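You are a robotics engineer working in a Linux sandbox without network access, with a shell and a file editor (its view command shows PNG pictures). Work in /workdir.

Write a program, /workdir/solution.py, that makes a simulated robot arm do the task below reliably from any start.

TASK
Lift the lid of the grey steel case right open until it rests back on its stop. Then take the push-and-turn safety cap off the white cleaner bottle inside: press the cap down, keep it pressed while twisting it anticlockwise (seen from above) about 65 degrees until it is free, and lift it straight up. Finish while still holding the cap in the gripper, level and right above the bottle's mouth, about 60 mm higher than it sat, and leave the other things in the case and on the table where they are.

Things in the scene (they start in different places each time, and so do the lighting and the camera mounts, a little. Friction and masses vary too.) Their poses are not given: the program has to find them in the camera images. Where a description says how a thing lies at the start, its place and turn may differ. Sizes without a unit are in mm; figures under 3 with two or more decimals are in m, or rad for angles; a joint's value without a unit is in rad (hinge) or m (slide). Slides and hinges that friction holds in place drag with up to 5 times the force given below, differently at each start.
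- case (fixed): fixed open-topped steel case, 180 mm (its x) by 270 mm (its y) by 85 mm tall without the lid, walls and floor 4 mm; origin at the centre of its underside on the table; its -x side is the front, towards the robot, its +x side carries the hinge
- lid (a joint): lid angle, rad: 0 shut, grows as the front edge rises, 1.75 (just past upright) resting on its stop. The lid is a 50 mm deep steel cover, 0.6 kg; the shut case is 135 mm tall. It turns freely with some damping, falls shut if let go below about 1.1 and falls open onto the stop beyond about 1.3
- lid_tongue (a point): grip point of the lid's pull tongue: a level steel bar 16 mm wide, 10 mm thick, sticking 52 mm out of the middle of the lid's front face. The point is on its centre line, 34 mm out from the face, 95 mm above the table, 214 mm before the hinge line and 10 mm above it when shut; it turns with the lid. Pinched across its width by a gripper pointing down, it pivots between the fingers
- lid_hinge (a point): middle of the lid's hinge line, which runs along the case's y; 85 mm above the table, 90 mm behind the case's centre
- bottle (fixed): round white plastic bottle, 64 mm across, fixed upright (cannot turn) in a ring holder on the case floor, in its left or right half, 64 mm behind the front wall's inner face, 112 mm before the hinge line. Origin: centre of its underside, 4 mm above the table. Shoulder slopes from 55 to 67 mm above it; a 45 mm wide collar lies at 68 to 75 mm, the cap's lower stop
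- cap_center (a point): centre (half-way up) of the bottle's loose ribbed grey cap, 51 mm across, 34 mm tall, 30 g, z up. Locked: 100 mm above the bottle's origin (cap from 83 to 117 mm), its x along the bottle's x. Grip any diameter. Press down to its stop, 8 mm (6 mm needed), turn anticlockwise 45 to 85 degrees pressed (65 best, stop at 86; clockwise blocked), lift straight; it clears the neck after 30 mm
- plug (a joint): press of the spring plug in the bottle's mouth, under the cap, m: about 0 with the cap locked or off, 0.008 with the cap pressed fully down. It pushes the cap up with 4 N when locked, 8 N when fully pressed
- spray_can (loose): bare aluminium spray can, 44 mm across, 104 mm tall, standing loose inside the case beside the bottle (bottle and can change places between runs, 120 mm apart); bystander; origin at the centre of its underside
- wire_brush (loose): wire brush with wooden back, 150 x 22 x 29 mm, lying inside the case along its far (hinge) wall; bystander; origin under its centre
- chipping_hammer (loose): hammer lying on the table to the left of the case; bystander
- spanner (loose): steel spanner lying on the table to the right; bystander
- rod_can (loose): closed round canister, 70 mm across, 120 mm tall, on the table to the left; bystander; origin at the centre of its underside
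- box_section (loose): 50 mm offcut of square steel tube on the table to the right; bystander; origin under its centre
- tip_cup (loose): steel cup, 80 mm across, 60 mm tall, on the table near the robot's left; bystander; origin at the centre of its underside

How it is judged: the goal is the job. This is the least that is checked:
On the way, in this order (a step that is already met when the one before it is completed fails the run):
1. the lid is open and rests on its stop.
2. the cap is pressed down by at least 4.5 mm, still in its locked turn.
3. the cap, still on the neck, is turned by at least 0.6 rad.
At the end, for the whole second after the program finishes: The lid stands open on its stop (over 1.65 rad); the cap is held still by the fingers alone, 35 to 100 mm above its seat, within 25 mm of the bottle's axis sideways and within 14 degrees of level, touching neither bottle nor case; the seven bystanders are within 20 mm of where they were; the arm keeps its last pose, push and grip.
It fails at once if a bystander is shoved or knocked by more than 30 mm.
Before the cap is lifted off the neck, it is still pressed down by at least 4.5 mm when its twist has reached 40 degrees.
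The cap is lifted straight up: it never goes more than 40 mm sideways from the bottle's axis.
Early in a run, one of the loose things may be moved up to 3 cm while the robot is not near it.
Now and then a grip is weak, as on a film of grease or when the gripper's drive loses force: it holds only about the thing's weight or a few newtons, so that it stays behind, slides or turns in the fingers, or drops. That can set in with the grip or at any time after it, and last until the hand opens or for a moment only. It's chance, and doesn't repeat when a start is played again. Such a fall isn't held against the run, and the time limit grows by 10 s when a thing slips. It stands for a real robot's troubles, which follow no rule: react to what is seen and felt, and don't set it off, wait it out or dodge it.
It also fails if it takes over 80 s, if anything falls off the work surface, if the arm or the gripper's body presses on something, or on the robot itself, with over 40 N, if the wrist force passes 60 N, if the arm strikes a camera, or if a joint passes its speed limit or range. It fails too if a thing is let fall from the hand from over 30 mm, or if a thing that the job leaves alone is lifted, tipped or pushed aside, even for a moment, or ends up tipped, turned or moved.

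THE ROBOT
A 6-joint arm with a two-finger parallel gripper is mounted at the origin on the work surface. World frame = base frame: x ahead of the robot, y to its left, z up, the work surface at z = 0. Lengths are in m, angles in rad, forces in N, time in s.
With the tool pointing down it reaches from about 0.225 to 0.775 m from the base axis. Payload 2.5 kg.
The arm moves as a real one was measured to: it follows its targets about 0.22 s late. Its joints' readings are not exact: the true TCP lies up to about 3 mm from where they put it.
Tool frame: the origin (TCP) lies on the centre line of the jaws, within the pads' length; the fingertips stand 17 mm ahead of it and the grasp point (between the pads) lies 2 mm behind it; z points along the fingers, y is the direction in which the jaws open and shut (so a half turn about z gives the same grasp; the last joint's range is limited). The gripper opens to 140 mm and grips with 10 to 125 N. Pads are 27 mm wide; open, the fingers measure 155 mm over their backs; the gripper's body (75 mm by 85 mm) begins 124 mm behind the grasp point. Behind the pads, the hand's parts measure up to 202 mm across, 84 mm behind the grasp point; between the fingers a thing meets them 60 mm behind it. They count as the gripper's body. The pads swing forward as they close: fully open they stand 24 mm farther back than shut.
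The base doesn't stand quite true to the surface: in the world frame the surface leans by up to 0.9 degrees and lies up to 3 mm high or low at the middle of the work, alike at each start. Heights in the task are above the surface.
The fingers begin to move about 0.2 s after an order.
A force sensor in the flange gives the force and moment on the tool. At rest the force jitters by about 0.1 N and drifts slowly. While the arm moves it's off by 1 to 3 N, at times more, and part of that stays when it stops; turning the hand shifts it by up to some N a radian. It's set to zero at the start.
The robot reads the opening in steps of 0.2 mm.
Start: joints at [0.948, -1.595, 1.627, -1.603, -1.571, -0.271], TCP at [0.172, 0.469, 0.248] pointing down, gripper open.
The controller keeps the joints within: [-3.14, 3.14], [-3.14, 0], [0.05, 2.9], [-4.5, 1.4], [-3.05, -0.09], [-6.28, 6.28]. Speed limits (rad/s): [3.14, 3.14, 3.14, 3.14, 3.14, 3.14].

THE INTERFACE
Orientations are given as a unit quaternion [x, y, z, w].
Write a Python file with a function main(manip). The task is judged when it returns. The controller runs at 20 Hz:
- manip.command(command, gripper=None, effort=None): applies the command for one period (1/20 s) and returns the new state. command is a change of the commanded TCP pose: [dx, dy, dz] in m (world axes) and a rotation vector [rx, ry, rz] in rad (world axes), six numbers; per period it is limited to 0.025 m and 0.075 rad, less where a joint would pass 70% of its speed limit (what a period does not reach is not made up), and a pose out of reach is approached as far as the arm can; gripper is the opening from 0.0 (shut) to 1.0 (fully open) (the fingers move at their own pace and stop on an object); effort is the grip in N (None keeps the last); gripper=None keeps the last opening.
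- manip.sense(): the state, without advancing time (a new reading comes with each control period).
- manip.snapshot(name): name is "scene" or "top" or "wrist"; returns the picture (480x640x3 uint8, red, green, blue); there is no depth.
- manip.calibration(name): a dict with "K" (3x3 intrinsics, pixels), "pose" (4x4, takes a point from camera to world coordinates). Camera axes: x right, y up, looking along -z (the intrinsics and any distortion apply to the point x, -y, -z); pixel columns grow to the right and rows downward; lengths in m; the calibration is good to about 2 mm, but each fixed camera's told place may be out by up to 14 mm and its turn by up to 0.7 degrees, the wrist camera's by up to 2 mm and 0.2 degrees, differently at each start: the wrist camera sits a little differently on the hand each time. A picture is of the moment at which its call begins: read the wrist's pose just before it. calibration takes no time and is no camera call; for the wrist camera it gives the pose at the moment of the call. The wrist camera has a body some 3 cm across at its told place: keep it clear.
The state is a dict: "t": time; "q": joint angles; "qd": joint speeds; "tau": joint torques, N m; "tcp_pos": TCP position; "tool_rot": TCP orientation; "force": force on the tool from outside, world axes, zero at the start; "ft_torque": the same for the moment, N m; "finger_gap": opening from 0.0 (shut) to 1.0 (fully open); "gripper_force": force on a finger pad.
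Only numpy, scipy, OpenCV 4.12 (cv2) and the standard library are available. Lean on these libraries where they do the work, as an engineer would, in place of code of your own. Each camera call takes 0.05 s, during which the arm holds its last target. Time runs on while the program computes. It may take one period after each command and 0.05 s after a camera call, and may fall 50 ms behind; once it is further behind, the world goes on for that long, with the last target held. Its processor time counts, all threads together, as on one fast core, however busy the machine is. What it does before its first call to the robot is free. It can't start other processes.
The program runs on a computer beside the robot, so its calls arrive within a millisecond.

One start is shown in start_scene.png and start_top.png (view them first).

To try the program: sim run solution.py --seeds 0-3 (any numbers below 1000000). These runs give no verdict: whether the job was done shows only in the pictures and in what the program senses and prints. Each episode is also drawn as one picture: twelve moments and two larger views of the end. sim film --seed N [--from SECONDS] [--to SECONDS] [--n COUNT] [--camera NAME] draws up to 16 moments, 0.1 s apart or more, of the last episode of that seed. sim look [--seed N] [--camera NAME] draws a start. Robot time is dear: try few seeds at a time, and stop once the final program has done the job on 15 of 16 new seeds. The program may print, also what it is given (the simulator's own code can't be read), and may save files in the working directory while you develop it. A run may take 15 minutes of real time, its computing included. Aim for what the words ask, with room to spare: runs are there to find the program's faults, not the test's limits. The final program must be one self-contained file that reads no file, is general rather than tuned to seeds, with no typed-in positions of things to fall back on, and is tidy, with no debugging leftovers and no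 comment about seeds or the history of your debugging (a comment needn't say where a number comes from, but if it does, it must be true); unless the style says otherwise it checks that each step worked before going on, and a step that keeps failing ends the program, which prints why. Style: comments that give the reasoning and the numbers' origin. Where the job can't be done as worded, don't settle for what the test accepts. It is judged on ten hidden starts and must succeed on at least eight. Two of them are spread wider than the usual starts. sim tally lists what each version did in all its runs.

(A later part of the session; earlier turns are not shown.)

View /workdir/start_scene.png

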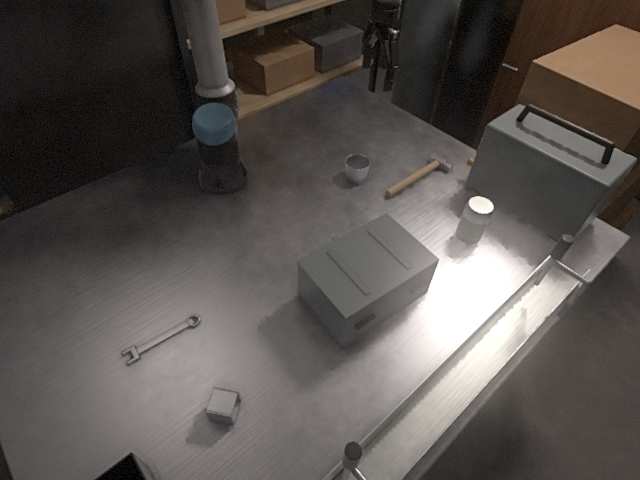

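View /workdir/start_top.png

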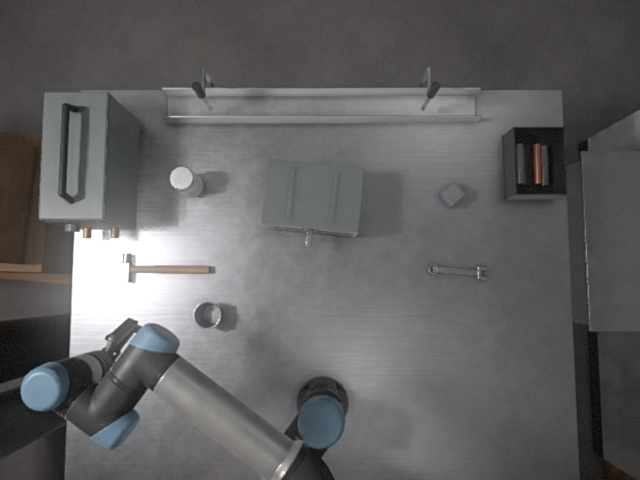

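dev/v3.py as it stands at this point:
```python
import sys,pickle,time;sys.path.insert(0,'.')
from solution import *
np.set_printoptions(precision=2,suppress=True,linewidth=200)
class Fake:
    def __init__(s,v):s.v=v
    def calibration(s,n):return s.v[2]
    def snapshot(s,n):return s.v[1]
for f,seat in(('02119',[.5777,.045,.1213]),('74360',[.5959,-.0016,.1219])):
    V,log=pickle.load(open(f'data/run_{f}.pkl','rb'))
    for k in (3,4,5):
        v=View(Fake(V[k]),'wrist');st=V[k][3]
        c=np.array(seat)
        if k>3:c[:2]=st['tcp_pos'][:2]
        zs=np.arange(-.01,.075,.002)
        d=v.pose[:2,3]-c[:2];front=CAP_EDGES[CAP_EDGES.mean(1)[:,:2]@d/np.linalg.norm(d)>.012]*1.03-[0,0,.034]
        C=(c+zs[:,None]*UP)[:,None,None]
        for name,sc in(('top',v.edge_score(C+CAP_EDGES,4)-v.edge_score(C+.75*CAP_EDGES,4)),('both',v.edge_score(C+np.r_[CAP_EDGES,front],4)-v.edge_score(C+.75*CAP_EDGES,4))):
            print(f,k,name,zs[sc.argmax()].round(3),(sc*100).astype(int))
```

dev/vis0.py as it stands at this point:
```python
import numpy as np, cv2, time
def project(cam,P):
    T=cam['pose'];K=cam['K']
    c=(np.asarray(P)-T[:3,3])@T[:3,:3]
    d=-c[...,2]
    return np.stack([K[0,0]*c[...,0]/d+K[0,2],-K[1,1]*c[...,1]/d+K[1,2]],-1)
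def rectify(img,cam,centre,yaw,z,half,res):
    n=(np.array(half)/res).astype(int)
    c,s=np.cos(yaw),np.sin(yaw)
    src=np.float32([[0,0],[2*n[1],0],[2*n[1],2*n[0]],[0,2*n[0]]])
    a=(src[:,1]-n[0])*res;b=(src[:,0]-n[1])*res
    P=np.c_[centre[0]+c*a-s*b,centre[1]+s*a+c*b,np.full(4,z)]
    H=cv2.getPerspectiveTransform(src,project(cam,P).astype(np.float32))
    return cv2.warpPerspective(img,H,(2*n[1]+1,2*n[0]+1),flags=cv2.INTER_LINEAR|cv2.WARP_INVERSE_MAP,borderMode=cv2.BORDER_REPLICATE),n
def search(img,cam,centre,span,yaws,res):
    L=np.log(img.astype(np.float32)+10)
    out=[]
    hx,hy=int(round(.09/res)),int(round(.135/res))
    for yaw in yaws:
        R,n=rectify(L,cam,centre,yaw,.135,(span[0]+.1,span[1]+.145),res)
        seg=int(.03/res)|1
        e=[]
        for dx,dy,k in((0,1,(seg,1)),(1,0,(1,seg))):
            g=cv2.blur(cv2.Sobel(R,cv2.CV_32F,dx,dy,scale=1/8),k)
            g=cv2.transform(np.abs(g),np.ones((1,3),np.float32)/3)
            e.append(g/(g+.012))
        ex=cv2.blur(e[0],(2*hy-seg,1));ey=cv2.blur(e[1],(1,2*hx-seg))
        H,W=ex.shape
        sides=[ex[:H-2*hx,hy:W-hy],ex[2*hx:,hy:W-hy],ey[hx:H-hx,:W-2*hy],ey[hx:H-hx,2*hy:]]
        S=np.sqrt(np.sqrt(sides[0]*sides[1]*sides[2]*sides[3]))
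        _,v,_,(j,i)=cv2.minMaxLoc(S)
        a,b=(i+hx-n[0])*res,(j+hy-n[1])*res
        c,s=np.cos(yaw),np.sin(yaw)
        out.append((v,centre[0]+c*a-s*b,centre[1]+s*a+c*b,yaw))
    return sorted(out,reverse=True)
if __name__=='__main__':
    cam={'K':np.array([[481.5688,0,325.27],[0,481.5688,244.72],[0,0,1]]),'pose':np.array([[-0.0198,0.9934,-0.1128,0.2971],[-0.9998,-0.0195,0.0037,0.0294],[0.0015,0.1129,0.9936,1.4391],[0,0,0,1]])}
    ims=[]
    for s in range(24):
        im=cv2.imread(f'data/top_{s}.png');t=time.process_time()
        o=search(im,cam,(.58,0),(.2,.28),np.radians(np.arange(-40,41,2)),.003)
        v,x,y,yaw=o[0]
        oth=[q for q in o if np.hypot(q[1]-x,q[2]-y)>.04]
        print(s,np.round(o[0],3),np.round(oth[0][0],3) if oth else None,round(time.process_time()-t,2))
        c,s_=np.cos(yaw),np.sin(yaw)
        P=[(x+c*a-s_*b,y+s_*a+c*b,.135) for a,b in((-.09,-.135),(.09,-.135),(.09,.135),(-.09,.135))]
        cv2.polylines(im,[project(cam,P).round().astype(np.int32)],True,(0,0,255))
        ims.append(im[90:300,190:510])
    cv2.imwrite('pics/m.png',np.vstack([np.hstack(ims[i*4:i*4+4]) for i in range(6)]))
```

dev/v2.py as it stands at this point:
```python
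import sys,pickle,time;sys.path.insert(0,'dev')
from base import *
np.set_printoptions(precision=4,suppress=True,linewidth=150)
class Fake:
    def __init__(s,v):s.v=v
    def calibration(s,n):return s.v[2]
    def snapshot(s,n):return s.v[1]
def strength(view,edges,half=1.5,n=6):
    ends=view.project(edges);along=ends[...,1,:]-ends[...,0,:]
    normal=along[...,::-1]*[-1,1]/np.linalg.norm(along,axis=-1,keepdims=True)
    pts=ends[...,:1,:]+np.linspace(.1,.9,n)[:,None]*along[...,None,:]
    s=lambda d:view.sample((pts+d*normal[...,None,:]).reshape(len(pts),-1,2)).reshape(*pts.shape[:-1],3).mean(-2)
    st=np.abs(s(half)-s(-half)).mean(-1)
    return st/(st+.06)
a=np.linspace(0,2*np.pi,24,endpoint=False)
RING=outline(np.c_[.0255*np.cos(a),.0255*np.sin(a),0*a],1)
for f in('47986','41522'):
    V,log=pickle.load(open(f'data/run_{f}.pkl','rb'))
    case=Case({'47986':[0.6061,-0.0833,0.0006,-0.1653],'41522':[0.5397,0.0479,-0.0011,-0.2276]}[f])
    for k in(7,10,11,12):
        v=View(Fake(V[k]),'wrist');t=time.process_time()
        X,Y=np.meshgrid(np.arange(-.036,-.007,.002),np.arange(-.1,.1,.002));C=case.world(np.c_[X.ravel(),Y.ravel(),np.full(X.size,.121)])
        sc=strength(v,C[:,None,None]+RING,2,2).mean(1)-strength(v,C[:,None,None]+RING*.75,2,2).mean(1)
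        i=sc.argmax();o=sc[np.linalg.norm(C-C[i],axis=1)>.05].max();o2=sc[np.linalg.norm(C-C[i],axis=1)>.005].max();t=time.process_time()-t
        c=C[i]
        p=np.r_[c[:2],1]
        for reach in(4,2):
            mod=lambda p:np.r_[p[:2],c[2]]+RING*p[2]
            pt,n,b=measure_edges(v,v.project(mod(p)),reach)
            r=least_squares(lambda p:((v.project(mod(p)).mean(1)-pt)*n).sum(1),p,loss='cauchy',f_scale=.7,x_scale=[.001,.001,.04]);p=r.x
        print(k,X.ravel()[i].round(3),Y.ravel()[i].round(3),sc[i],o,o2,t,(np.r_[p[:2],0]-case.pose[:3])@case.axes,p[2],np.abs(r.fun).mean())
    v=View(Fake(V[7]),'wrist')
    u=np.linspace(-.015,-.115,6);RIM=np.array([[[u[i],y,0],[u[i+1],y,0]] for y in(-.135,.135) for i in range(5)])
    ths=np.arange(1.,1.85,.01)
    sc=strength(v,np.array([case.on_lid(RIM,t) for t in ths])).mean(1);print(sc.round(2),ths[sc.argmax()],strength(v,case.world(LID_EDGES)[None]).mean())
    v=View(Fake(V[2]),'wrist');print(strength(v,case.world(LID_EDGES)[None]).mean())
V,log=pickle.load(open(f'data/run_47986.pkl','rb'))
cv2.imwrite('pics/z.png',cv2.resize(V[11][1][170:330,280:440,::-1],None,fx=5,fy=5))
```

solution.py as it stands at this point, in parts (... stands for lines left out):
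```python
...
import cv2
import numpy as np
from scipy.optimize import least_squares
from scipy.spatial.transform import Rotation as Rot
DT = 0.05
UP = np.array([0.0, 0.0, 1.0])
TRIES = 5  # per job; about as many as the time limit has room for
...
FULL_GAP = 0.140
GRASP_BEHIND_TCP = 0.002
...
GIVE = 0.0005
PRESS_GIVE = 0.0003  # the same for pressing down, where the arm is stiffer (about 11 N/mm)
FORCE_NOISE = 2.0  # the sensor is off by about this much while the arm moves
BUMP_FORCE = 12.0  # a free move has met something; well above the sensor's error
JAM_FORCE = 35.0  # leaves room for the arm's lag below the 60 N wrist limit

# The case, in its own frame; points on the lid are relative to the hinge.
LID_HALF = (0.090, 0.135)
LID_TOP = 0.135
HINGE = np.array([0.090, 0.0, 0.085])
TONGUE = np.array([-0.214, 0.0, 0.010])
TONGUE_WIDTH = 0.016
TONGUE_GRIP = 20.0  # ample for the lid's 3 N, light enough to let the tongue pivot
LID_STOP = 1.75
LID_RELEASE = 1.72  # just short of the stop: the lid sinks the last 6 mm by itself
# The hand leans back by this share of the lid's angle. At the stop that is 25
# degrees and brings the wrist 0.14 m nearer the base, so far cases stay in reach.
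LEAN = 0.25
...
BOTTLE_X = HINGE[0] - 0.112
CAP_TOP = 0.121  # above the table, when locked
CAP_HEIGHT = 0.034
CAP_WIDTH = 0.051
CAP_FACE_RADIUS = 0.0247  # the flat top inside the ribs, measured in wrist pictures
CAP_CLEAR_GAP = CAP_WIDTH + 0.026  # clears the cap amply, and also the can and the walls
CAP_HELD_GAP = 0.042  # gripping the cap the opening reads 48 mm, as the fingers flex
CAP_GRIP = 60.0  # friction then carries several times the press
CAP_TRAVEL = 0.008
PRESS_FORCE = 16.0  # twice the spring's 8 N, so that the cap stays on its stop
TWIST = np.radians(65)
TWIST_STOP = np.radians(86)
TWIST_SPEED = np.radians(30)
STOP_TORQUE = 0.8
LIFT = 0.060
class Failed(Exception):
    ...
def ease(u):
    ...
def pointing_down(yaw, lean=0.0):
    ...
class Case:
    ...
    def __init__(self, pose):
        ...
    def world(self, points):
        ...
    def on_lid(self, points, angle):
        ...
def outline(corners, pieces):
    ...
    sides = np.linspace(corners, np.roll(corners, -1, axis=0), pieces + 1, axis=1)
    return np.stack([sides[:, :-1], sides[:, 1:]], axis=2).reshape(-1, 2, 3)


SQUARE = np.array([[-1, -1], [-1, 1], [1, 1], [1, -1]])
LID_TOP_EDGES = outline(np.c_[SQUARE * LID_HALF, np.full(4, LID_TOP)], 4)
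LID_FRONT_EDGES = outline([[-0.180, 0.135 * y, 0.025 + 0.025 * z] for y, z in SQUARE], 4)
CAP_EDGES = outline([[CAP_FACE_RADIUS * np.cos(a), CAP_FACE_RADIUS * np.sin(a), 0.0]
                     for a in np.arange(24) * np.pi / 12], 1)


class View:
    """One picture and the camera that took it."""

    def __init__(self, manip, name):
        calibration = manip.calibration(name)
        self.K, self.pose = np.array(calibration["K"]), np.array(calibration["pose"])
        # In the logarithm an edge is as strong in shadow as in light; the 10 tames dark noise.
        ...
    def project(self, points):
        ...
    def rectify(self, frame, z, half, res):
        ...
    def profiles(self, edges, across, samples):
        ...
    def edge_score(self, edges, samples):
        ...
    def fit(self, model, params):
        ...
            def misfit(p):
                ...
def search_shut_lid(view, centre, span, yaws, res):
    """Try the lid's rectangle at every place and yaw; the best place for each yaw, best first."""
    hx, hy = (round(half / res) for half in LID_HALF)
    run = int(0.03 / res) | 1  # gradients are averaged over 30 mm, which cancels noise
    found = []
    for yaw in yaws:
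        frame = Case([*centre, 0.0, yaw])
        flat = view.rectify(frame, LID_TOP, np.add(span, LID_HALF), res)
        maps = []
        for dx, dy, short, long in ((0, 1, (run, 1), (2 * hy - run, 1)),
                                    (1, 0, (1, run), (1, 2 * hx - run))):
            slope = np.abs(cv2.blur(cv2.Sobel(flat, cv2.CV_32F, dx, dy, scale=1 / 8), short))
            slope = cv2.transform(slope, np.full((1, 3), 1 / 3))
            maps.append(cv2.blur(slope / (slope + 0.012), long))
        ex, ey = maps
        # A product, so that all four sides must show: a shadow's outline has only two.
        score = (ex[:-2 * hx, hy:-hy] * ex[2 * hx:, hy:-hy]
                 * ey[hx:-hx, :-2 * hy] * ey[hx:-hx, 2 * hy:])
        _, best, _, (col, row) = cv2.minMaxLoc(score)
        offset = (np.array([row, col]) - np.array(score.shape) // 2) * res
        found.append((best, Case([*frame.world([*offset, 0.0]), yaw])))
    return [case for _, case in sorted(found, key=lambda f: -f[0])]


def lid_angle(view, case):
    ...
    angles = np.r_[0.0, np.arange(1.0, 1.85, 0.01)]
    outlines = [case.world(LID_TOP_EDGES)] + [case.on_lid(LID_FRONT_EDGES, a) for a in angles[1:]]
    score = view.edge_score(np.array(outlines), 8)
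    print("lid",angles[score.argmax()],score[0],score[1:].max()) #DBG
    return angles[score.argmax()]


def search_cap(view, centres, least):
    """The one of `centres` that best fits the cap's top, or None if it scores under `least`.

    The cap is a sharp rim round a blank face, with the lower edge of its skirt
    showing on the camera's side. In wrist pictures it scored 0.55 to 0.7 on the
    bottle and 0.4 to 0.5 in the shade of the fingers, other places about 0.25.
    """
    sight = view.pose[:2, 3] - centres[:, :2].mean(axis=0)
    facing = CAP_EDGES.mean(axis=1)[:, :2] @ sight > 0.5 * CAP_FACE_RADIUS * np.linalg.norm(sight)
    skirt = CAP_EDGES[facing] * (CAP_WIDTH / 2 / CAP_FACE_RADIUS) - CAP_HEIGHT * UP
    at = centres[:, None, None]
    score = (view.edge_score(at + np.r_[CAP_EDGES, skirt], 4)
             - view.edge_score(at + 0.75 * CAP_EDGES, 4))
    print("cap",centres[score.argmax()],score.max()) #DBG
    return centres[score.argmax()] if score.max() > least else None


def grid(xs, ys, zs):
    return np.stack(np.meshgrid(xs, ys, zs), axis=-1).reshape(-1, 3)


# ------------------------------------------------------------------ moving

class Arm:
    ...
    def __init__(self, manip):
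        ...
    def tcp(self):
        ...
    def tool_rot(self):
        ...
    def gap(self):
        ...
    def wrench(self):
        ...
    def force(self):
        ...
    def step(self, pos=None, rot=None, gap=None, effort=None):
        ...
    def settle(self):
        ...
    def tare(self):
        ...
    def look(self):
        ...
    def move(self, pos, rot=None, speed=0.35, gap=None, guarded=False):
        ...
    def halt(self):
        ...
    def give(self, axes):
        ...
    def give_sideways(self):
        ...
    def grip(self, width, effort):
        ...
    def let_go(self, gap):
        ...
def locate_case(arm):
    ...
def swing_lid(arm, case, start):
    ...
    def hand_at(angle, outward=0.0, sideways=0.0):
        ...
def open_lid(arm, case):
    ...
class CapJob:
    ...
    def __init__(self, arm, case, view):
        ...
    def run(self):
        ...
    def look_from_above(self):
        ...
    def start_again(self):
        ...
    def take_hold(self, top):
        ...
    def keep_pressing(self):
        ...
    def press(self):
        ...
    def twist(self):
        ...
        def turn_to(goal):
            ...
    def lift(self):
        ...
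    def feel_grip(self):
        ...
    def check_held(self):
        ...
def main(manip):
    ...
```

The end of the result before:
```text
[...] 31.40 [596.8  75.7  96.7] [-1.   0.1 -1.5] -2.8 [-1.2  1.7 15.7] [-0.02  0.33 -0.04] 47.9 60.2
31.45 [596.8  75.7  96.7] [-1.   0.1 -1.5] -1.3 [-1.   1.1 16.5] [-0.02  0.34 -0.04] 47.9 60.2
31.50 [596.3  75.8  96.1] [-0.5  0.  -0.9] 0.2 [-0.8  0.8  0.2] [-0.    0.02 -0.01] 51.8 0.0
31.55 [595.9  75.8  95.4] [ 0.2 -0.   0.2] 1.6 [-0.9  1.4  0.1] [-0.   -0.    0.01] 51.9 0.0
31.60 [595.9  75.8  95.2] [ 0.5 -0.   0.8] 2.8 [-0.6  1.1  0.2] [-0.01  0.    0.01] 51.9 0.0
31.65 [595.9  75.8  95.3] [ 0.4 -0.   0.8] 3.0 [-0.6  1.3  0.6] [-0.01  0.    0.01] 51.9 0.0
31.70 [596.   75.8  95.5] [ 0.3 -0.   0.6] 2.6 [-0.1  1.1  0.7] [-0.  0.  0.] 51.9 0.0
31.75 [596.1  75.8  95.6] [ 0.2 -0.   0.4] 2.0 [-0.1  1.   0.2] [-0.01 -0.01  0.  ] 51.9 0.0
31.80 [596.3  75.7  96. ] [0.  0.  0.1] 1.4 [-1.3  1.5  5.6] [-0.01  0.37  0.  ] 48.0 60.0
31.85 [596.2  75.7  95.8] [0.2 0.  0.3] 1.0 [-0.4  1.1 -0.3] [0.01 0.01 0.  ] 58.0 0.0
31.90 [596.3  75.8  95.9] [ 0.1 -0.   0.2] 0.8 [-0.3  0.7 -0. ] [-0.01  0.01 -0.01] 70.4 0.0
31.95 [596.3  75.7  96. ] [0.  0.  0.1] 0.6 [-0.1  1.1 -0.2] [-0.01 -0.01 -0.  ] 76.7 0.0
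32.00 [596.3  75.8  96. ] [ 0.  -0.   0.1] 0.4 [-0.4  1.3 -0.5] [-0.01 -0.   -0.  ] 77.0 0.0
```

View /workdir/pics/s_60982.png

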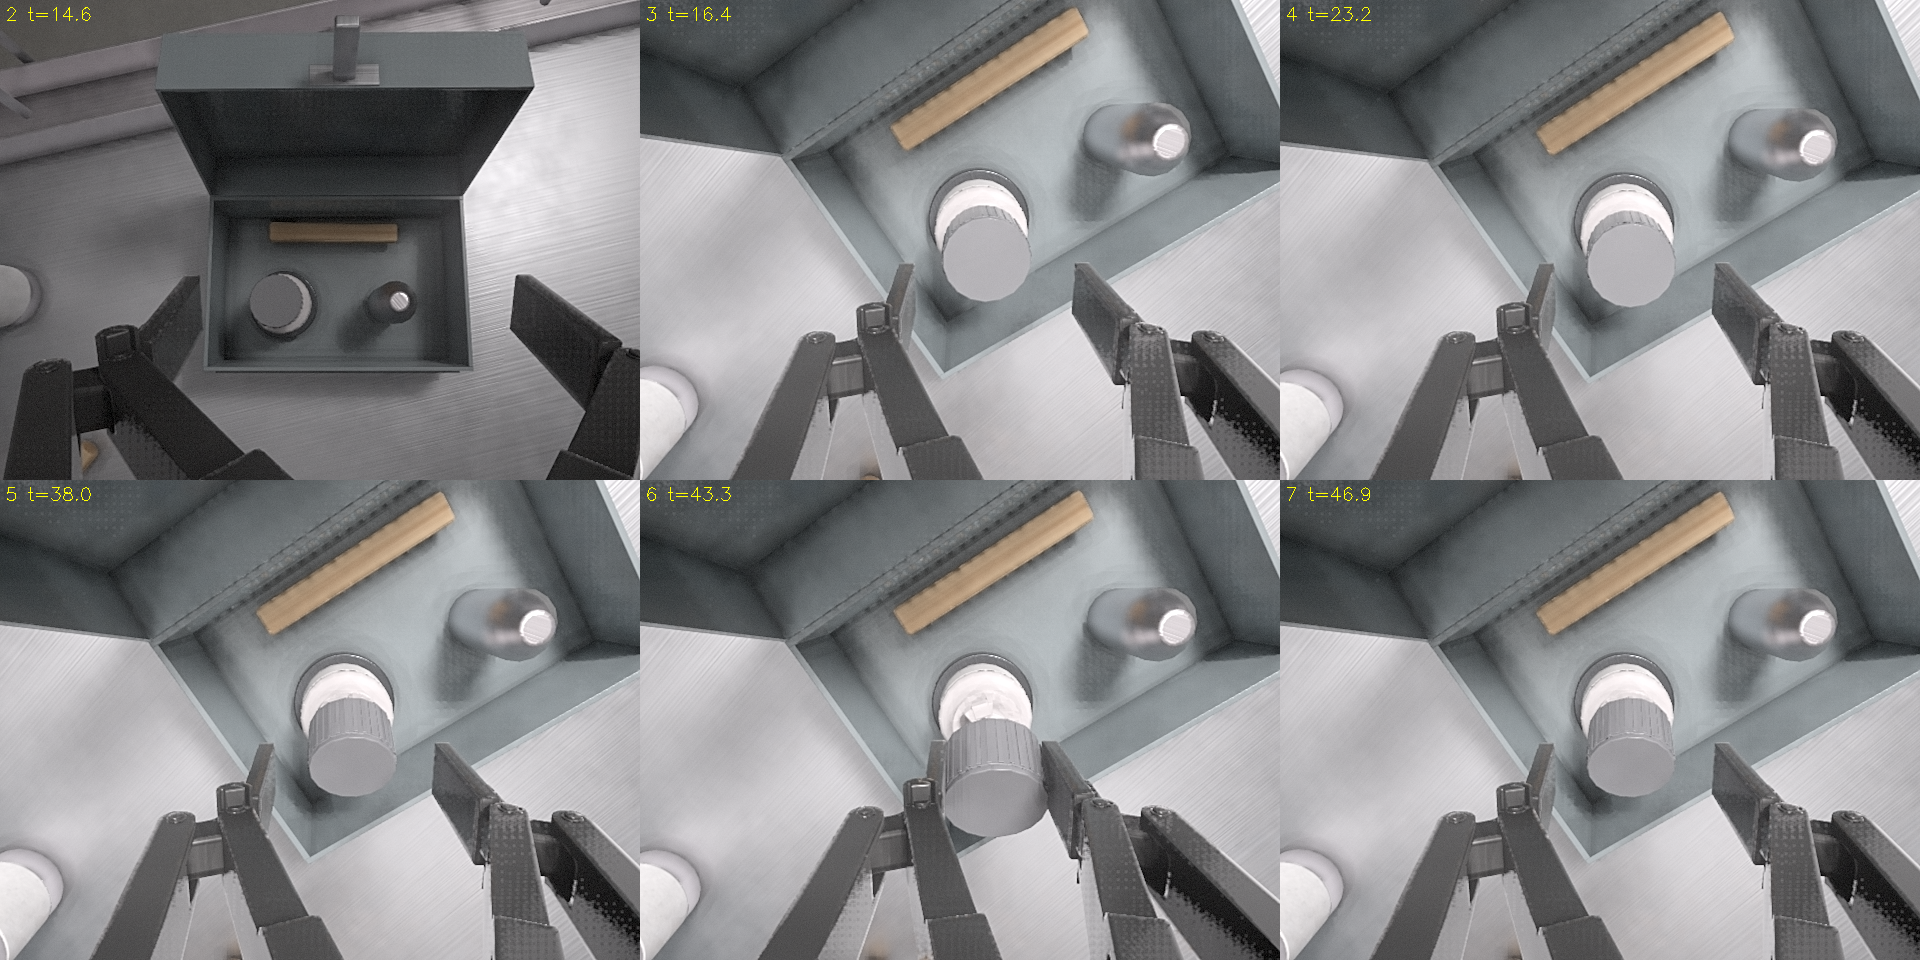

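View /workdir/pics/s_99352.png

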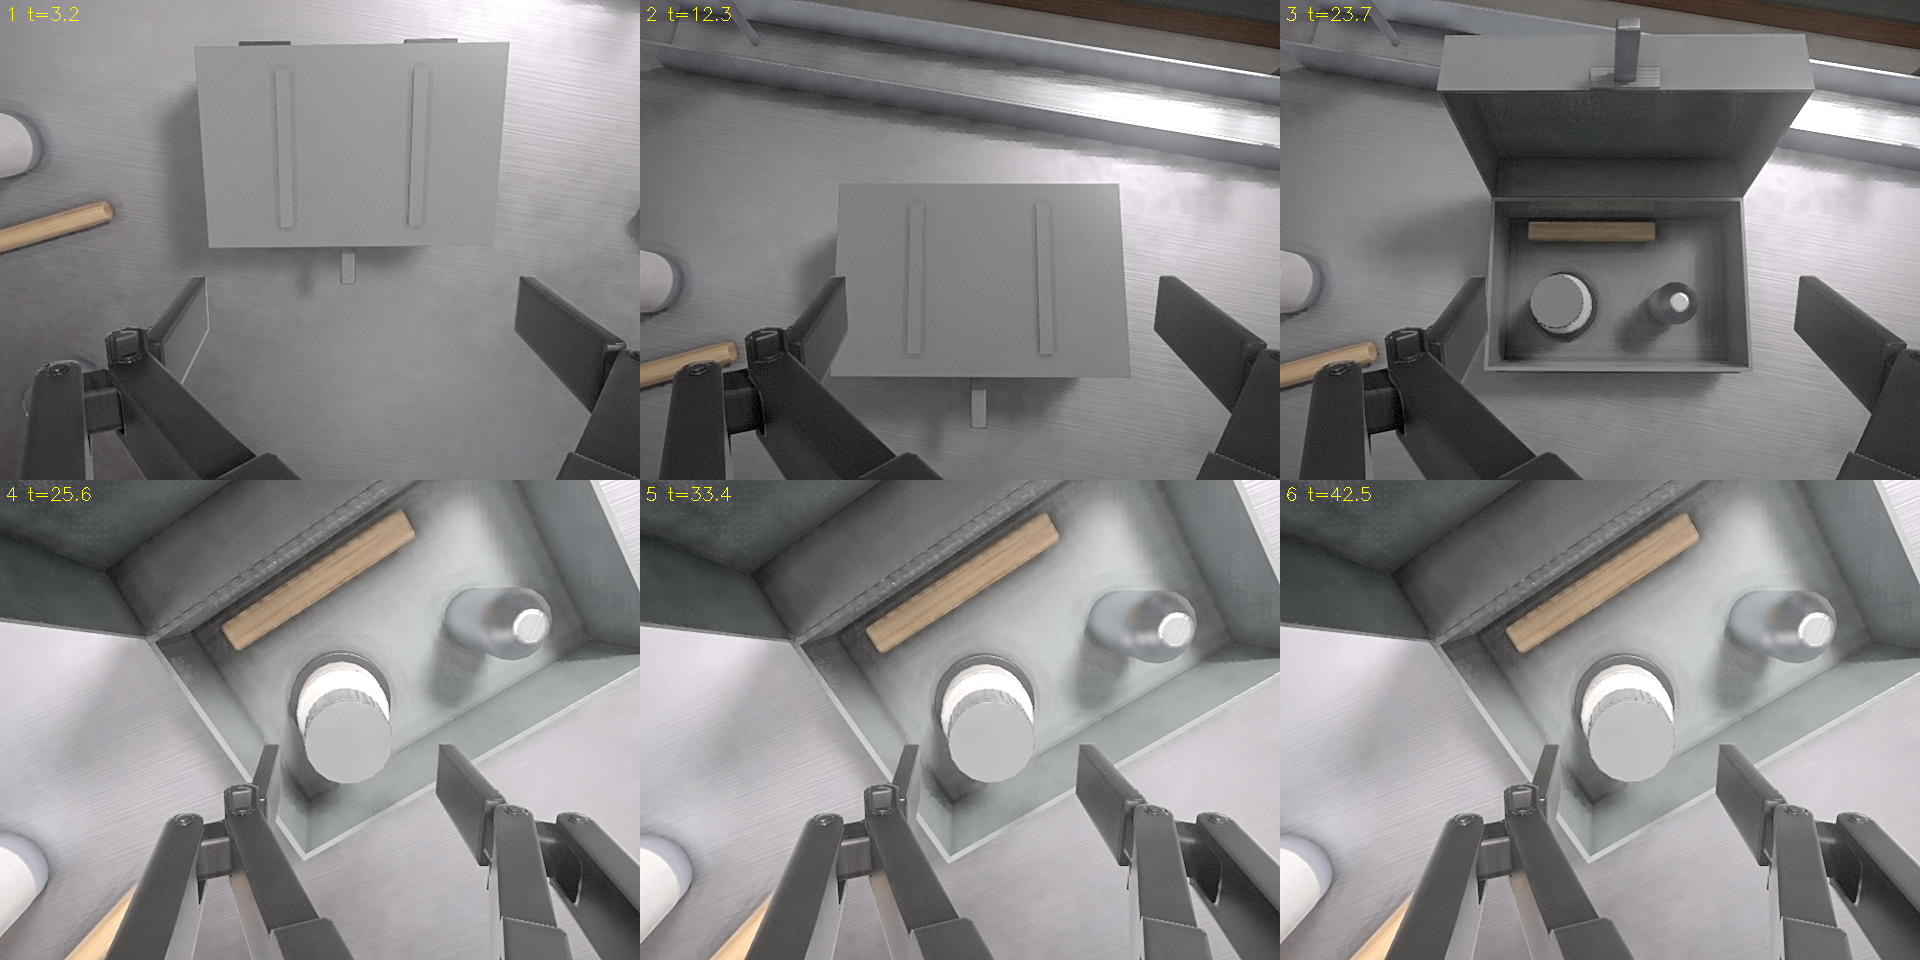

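```bash
cd /workdir; python3 - <<'E'
s=open('solution.py').read()
def rep(a,b):
    global s
    assert s.count(a)==1,a
    s=s.replace(a,b)
a=s.index('CAP_EDGES = outline');b=s.index('class View')
s=s[:a].rstrip('\n')+'\n\n\n'+s[b:]
a=s.index('def search_cap');b=s.index('def grid(')
s=s[:a]+'''def cap_edges(view, tops, axes, radius=CAP_FACE_RADIUS):
    """Outlines of caps with the given top centres and axes (rows).

    24 edges make the rim of the top; 8 more are the skirt's lower edge on the camera's side.
    """
    side = np.cross(axes, view.pose[:3, 3] - tops)
    side /= np.linalg.norm(side, axis=1, keepdims=True)
    frames = np.stack([np.cross(side, axes), side, axes], axis=1)
    turns = np.radians(np.arange(-60, 300, 15))
    circle = outline(np.c_[np.cos(turns), np.sin(turns), np.zeros(24)], 1)
    edges = np.r_[radius * circle, CAP_WIDTH / 2 * circle[:8] - CAP_HEIGHT * UP]
    return tops[:, None, None] + edges @ frames[:, None]


def search_cap(view, tops, axes, least):
    """The (top, axis) that best fits the picture, or None if it scores under `least`.

    The cap is a sharp outline round a blank face. In wrist pictures it scored 0.55
    to 0.7 on the bottle and 0.4 to 0.5 in the shade of the fingers; other places, about 0.25.
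    """
    axes = np.broadcast_to(axes, tops.shape)
    face = cap_edges(view, tops, axes, 0.75 * CAP_FACE_RADIUS)[:, :24:2]
    score = view.edge_score(cap_edges(view, tops, axes), 3) - view.edge_score(face, 3)
    best = score.argmax()
    print("cap",tops[best],axes[best],score[best]) #DBG
    return (tops[best], axes[best]) if score[best] > least else None


def tilted(slopes):
    """Unit vectors that lean from the vertical by the given slopes in x and y."""
    axes = np.insert(slopes, 2, 1.0, axis=-1)
    return axes / np.linalg.norm(axes, axis=-1, keepdims=True)


'''+s[b:]
rep('''def grid(xs, ys, zs):
    return np.stack(np.meshgrid(xs, ys, zs), axis=-1).reshape(-1, 3)''','''def grid(*ranges):
    """Every combination of the ranges' values, one to a row."""
    return np.stack(np.meshgrid(*ranges), axis=-1).reshape(-1, len(ranges))''')
rep('''        # A product, so that all four sides must show: a shadow's outline has only two.
        score = (ex[:-2 * hx, hy:-hy] * ex[2 * hx:, hy:-hy]
                 * ey[hx:-hx, :-2 * hy] * ey[hx:-hx, 2 * hy:])
''','''        ribs = cv2.dilate(ey, np.ones((1, int(0.015 / res) | 1)))[hx:-hx]
        # A product, so that all four sides and both ribs must show: the case's shadow has fewer.
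        score = (ex[:-2 * hx, hy:-hy] * ex[2 * hx:, hy:-hy]
                 * ey[hx:-hx, :-2 * hy] * ey[hx:-hx, 2 * hy:]
                 * np.sqrt(ribs[:, hy - rib:-hy - rib] * ribs[:, hy + rib:rib - hy]))
''')
rep('''    hx, hy = (round(half / res) for half in LID_HALF)
''','''    hx, hy, rib = (round(size / res) for size in (*LID_HALF, LID_RIB_Y))
''')
rep("LID_TOP = 0.135\n","LID_TOP = 0.135\nLID_RIB_Y = 0.060  # two raised ribs run along the lid's top; measured in wrist pictures\n")
open('solution.py','w').write(s)
E
for s in $(seq 24 59); do f=$(sim look --seed $s --camera top | awk '{print $2}'); mv $f data/top_$s.png; done
cat > dev/v4.py <<'E'
import sys,pickle,time;sys.path.insert(0,'.')
from solution import *
np.set_printoptions(precision=4,suppress=True,linewidth=200)
class Fake:
    def __init__(s,v):s.v=v
    def calibration(s,n):return s.v[2]
    def snapshot(s,n):return s.v[1]
load=lambda f:pickle.load(open(f'data/run_{f}.pkl','rb'))[0]
def draw(V,v,E):
    im=cv2.resize(V[1][...,::-1],None,fx=3,fy=3)
    for e in v.project(E): cv2.line(im,*[tuple(int(round(x*3+1)) for x in p) for p in e],(0,0,255))
    return im[540:1140,750:1350]
if __name__=='__main__':
  cal=load('60982')[0][2];ims=[]
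  for s in range(60):
    im=cv2.imread(f'data/top_{s}.png');v=View(Fake((0,im,cal)),'top')
    c=search_shut_lid(v,(0.55, 0.0), (0.22, 0.30),np.radians(np.arange(-44, 45, 2)), 0.003)[0]
    cv2.polylines(im,v.project(c.world(LID_TOP_EDGES)).round().astype(np.int32),False,(0,0,255));ims.append(im[110:290,210:480])
  cv2.imwrite('pics/m.png',np.vstack([np.hstack(ims[i*6:i*6+6]) for i in range(10)]))
  ims=[]
  for f,ks,seat in(('60982',(3,4,5,7),[.587,.0927,.1222]),('99352',(4,5),[.5962,.0758,.1233])):
    V=load(f)
    for k in ks:
        v=View(Fake(V[k]),'wrist');t=time.process_time()
        sl=np.arange(-.6,.61,.1);g=grid(np.arange(-.008,.033,.002),sl,sl);ax=tilted(g[:,1:])
        tops=seat+(g[:,:1]-.017)*UP+.017*ax
        top,a=search_cap(v,tops,ax,0)
        n=np.arange(-.004,.0041,.002);g=grid(n,n,[-.1,-.05,0,.05,.1],[-.1,-.05,0,.05,.1]);top,a=search_cap(v,top+np.insert(g[:,:2],2,0,axis=1),tilted(a[:2]/a[2]+g[:,2:]),0)
        z=top[2]
        p,ag=v.fit(lambda p:cap_edges(v,np.r_[p[:2],z][None],tilted(p[2:]/.034)[None])[0],np.r_[top[:2],a[:2]/a[2]*.034])
        top,a=np.r_[p[:2],z],tilted(p[2:]/.034);search_cap(v,top[None],a,0)
        print(f,k,top-seat,top-.017*a-seat,np.degrees(np.arccos(a[2])),ag,time.process_time()-t);ims.append(draw(V[k],v,cap_edges(v,top[None],a[None])[0]))
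  for f,k in(('60982',6),('02119',5),('74360',5)):
    V=load(f);v=View(Fake(V[k]),'wrist');st=V[k][3];x=Rot.from_quat(st['tool_rot']).apply([1,0,0])
    g=grid(np.arange(-.028,.009,.002),np.arange(-.6,.61,.06),[-.002,0,.002]);ax=tilted(g[:,1:2]*x[:2])
    top,a=search_cap(v,st['tcp_pos']+(g[:,:1]+.002)*UP+.017*ax+g[:,2:]*np.cross(UP,x),ax,0);print(top-.017*a-st['tcp_pos'],np.degrees(np.arccos(a[2])));ims.append(draw(V[k],v,cap_edges(v,top[None],a[None])[0]))
  cv2.imwrite('pics/z.png',np.vstack([np.hstack(ims[i*3:i*3+3]) for i in range(3)]))
E
python3 dev/v4.py
```

View /workdir/pics/m.png

View /workdir/pics/z.png

```text
cap [0.587  0.091  0.1241] [-0.     -0.0995  0.995 ] 0.6763396
cap [0.587  0.091  0.1241] [-0.     -0.0499  0.9988] 0.7027727
cap [0.5875 0.0921 0.1241] [-0.0116 -0.0248  0.9996] 0.6529764
60982 3 [ 0.0005 -0.0006  0.0019] [ 0.0007 -0.0001 -0.0151] 1.570096335392146 0.9375 0.12955687000000005
cap [0.587  0.0927 0.1222] [-0. -0.  1.] 0.65404654
cap [0.587  0.0927 0.1222] [-0.0499 -0.0499  0.9975] 0.69716895
cap [0.5881 0.0938 0.1222] [0.0096 0.0031 0.9999] 0.7152243
60982 4 [0.0011 0.0011 0.    ] [ 0.0009  0.001  -0.017 ] 0.5779780665577514 0.875 0.1167807200000004
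cap [0.5813 0.0999 0.1335] [-0.3369  0.4211  0.8422] 0.4810626
cap [0.5813 0.0999 0.1335] [-0.3041  0.3909  0.8687] 0.49246845
cap [0.5806 0.1003 0.1335] [-0.2737  0.3963  0.8764] 0.44920263
60982 5 [-0.0064  0.0076  0.0113] [-0.0017  0.0008 -0.0036] 28.791316661241865 0.71875 0.1392641999999995
cap [0.5813 0.0999 0.1355] [-0.3369  0.4211  0.8422] 0.47200155
cap [0.5813 0.0999 0.1355] [-0.3369  0.4211  0.8422] 0.47200155
cap [0.5817 0.1005 0.1355] [-0.2502  0.418   0.8733] 0.43630934
60982 7 [-0.0053  0.0078  0.0133] [-0.0011  0.0006 -0.0015] 29.152223033848156 0.6875 0.12784437000000004
cap [0.5962 0.0758 0.1233] [-0. -0.  1.] 0.65750635
cap [0.5962 0.0758 0.1233] [-0. -0.  1.] 0.65750635
cap [0.596  0.076  0.1233] [0.0121 0.0135 0.9998] 0.6484254
99352 4 [-0.0002  0.0002  0.    ] [-0.0004 -0.     -0.017 ] 1.0377507032317577 0.90625 0.13378332000000004
cap [0.5962 0.0758 0.1153] [-0. -0.  1.] 0.64514613
cap [0.5962 0.0758 0.1153] [-0.     -0.0499  0.9988] 0.6595236
cap [0.596  0.0767 0.1153] [0.0034 0.0055 1.    ] 0.6284412
99352 5 [-0.0002  0.0009 -0.008 ] [-0.0003  0.0008 -0.025 ] 0.3703958097567574 0.90625 0.12183803000000015
cap [0.5816 0.099  0.18  ] [-0.3352  0.3367  0.8799] 0.36510193
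[ 0.0014  0.0014 -0.    ] 28.369046281727442
cap [0.576  0.0468 0.1861] [-0. -0.  1.] 0.46393883
[-0.0008  0.0018  0.006 ] 0.0
cap [ 0.5934 -0.0016  0.1825] [-0. -0.  1.] 0.500437
[0.    0.    0.002] 0.0
```

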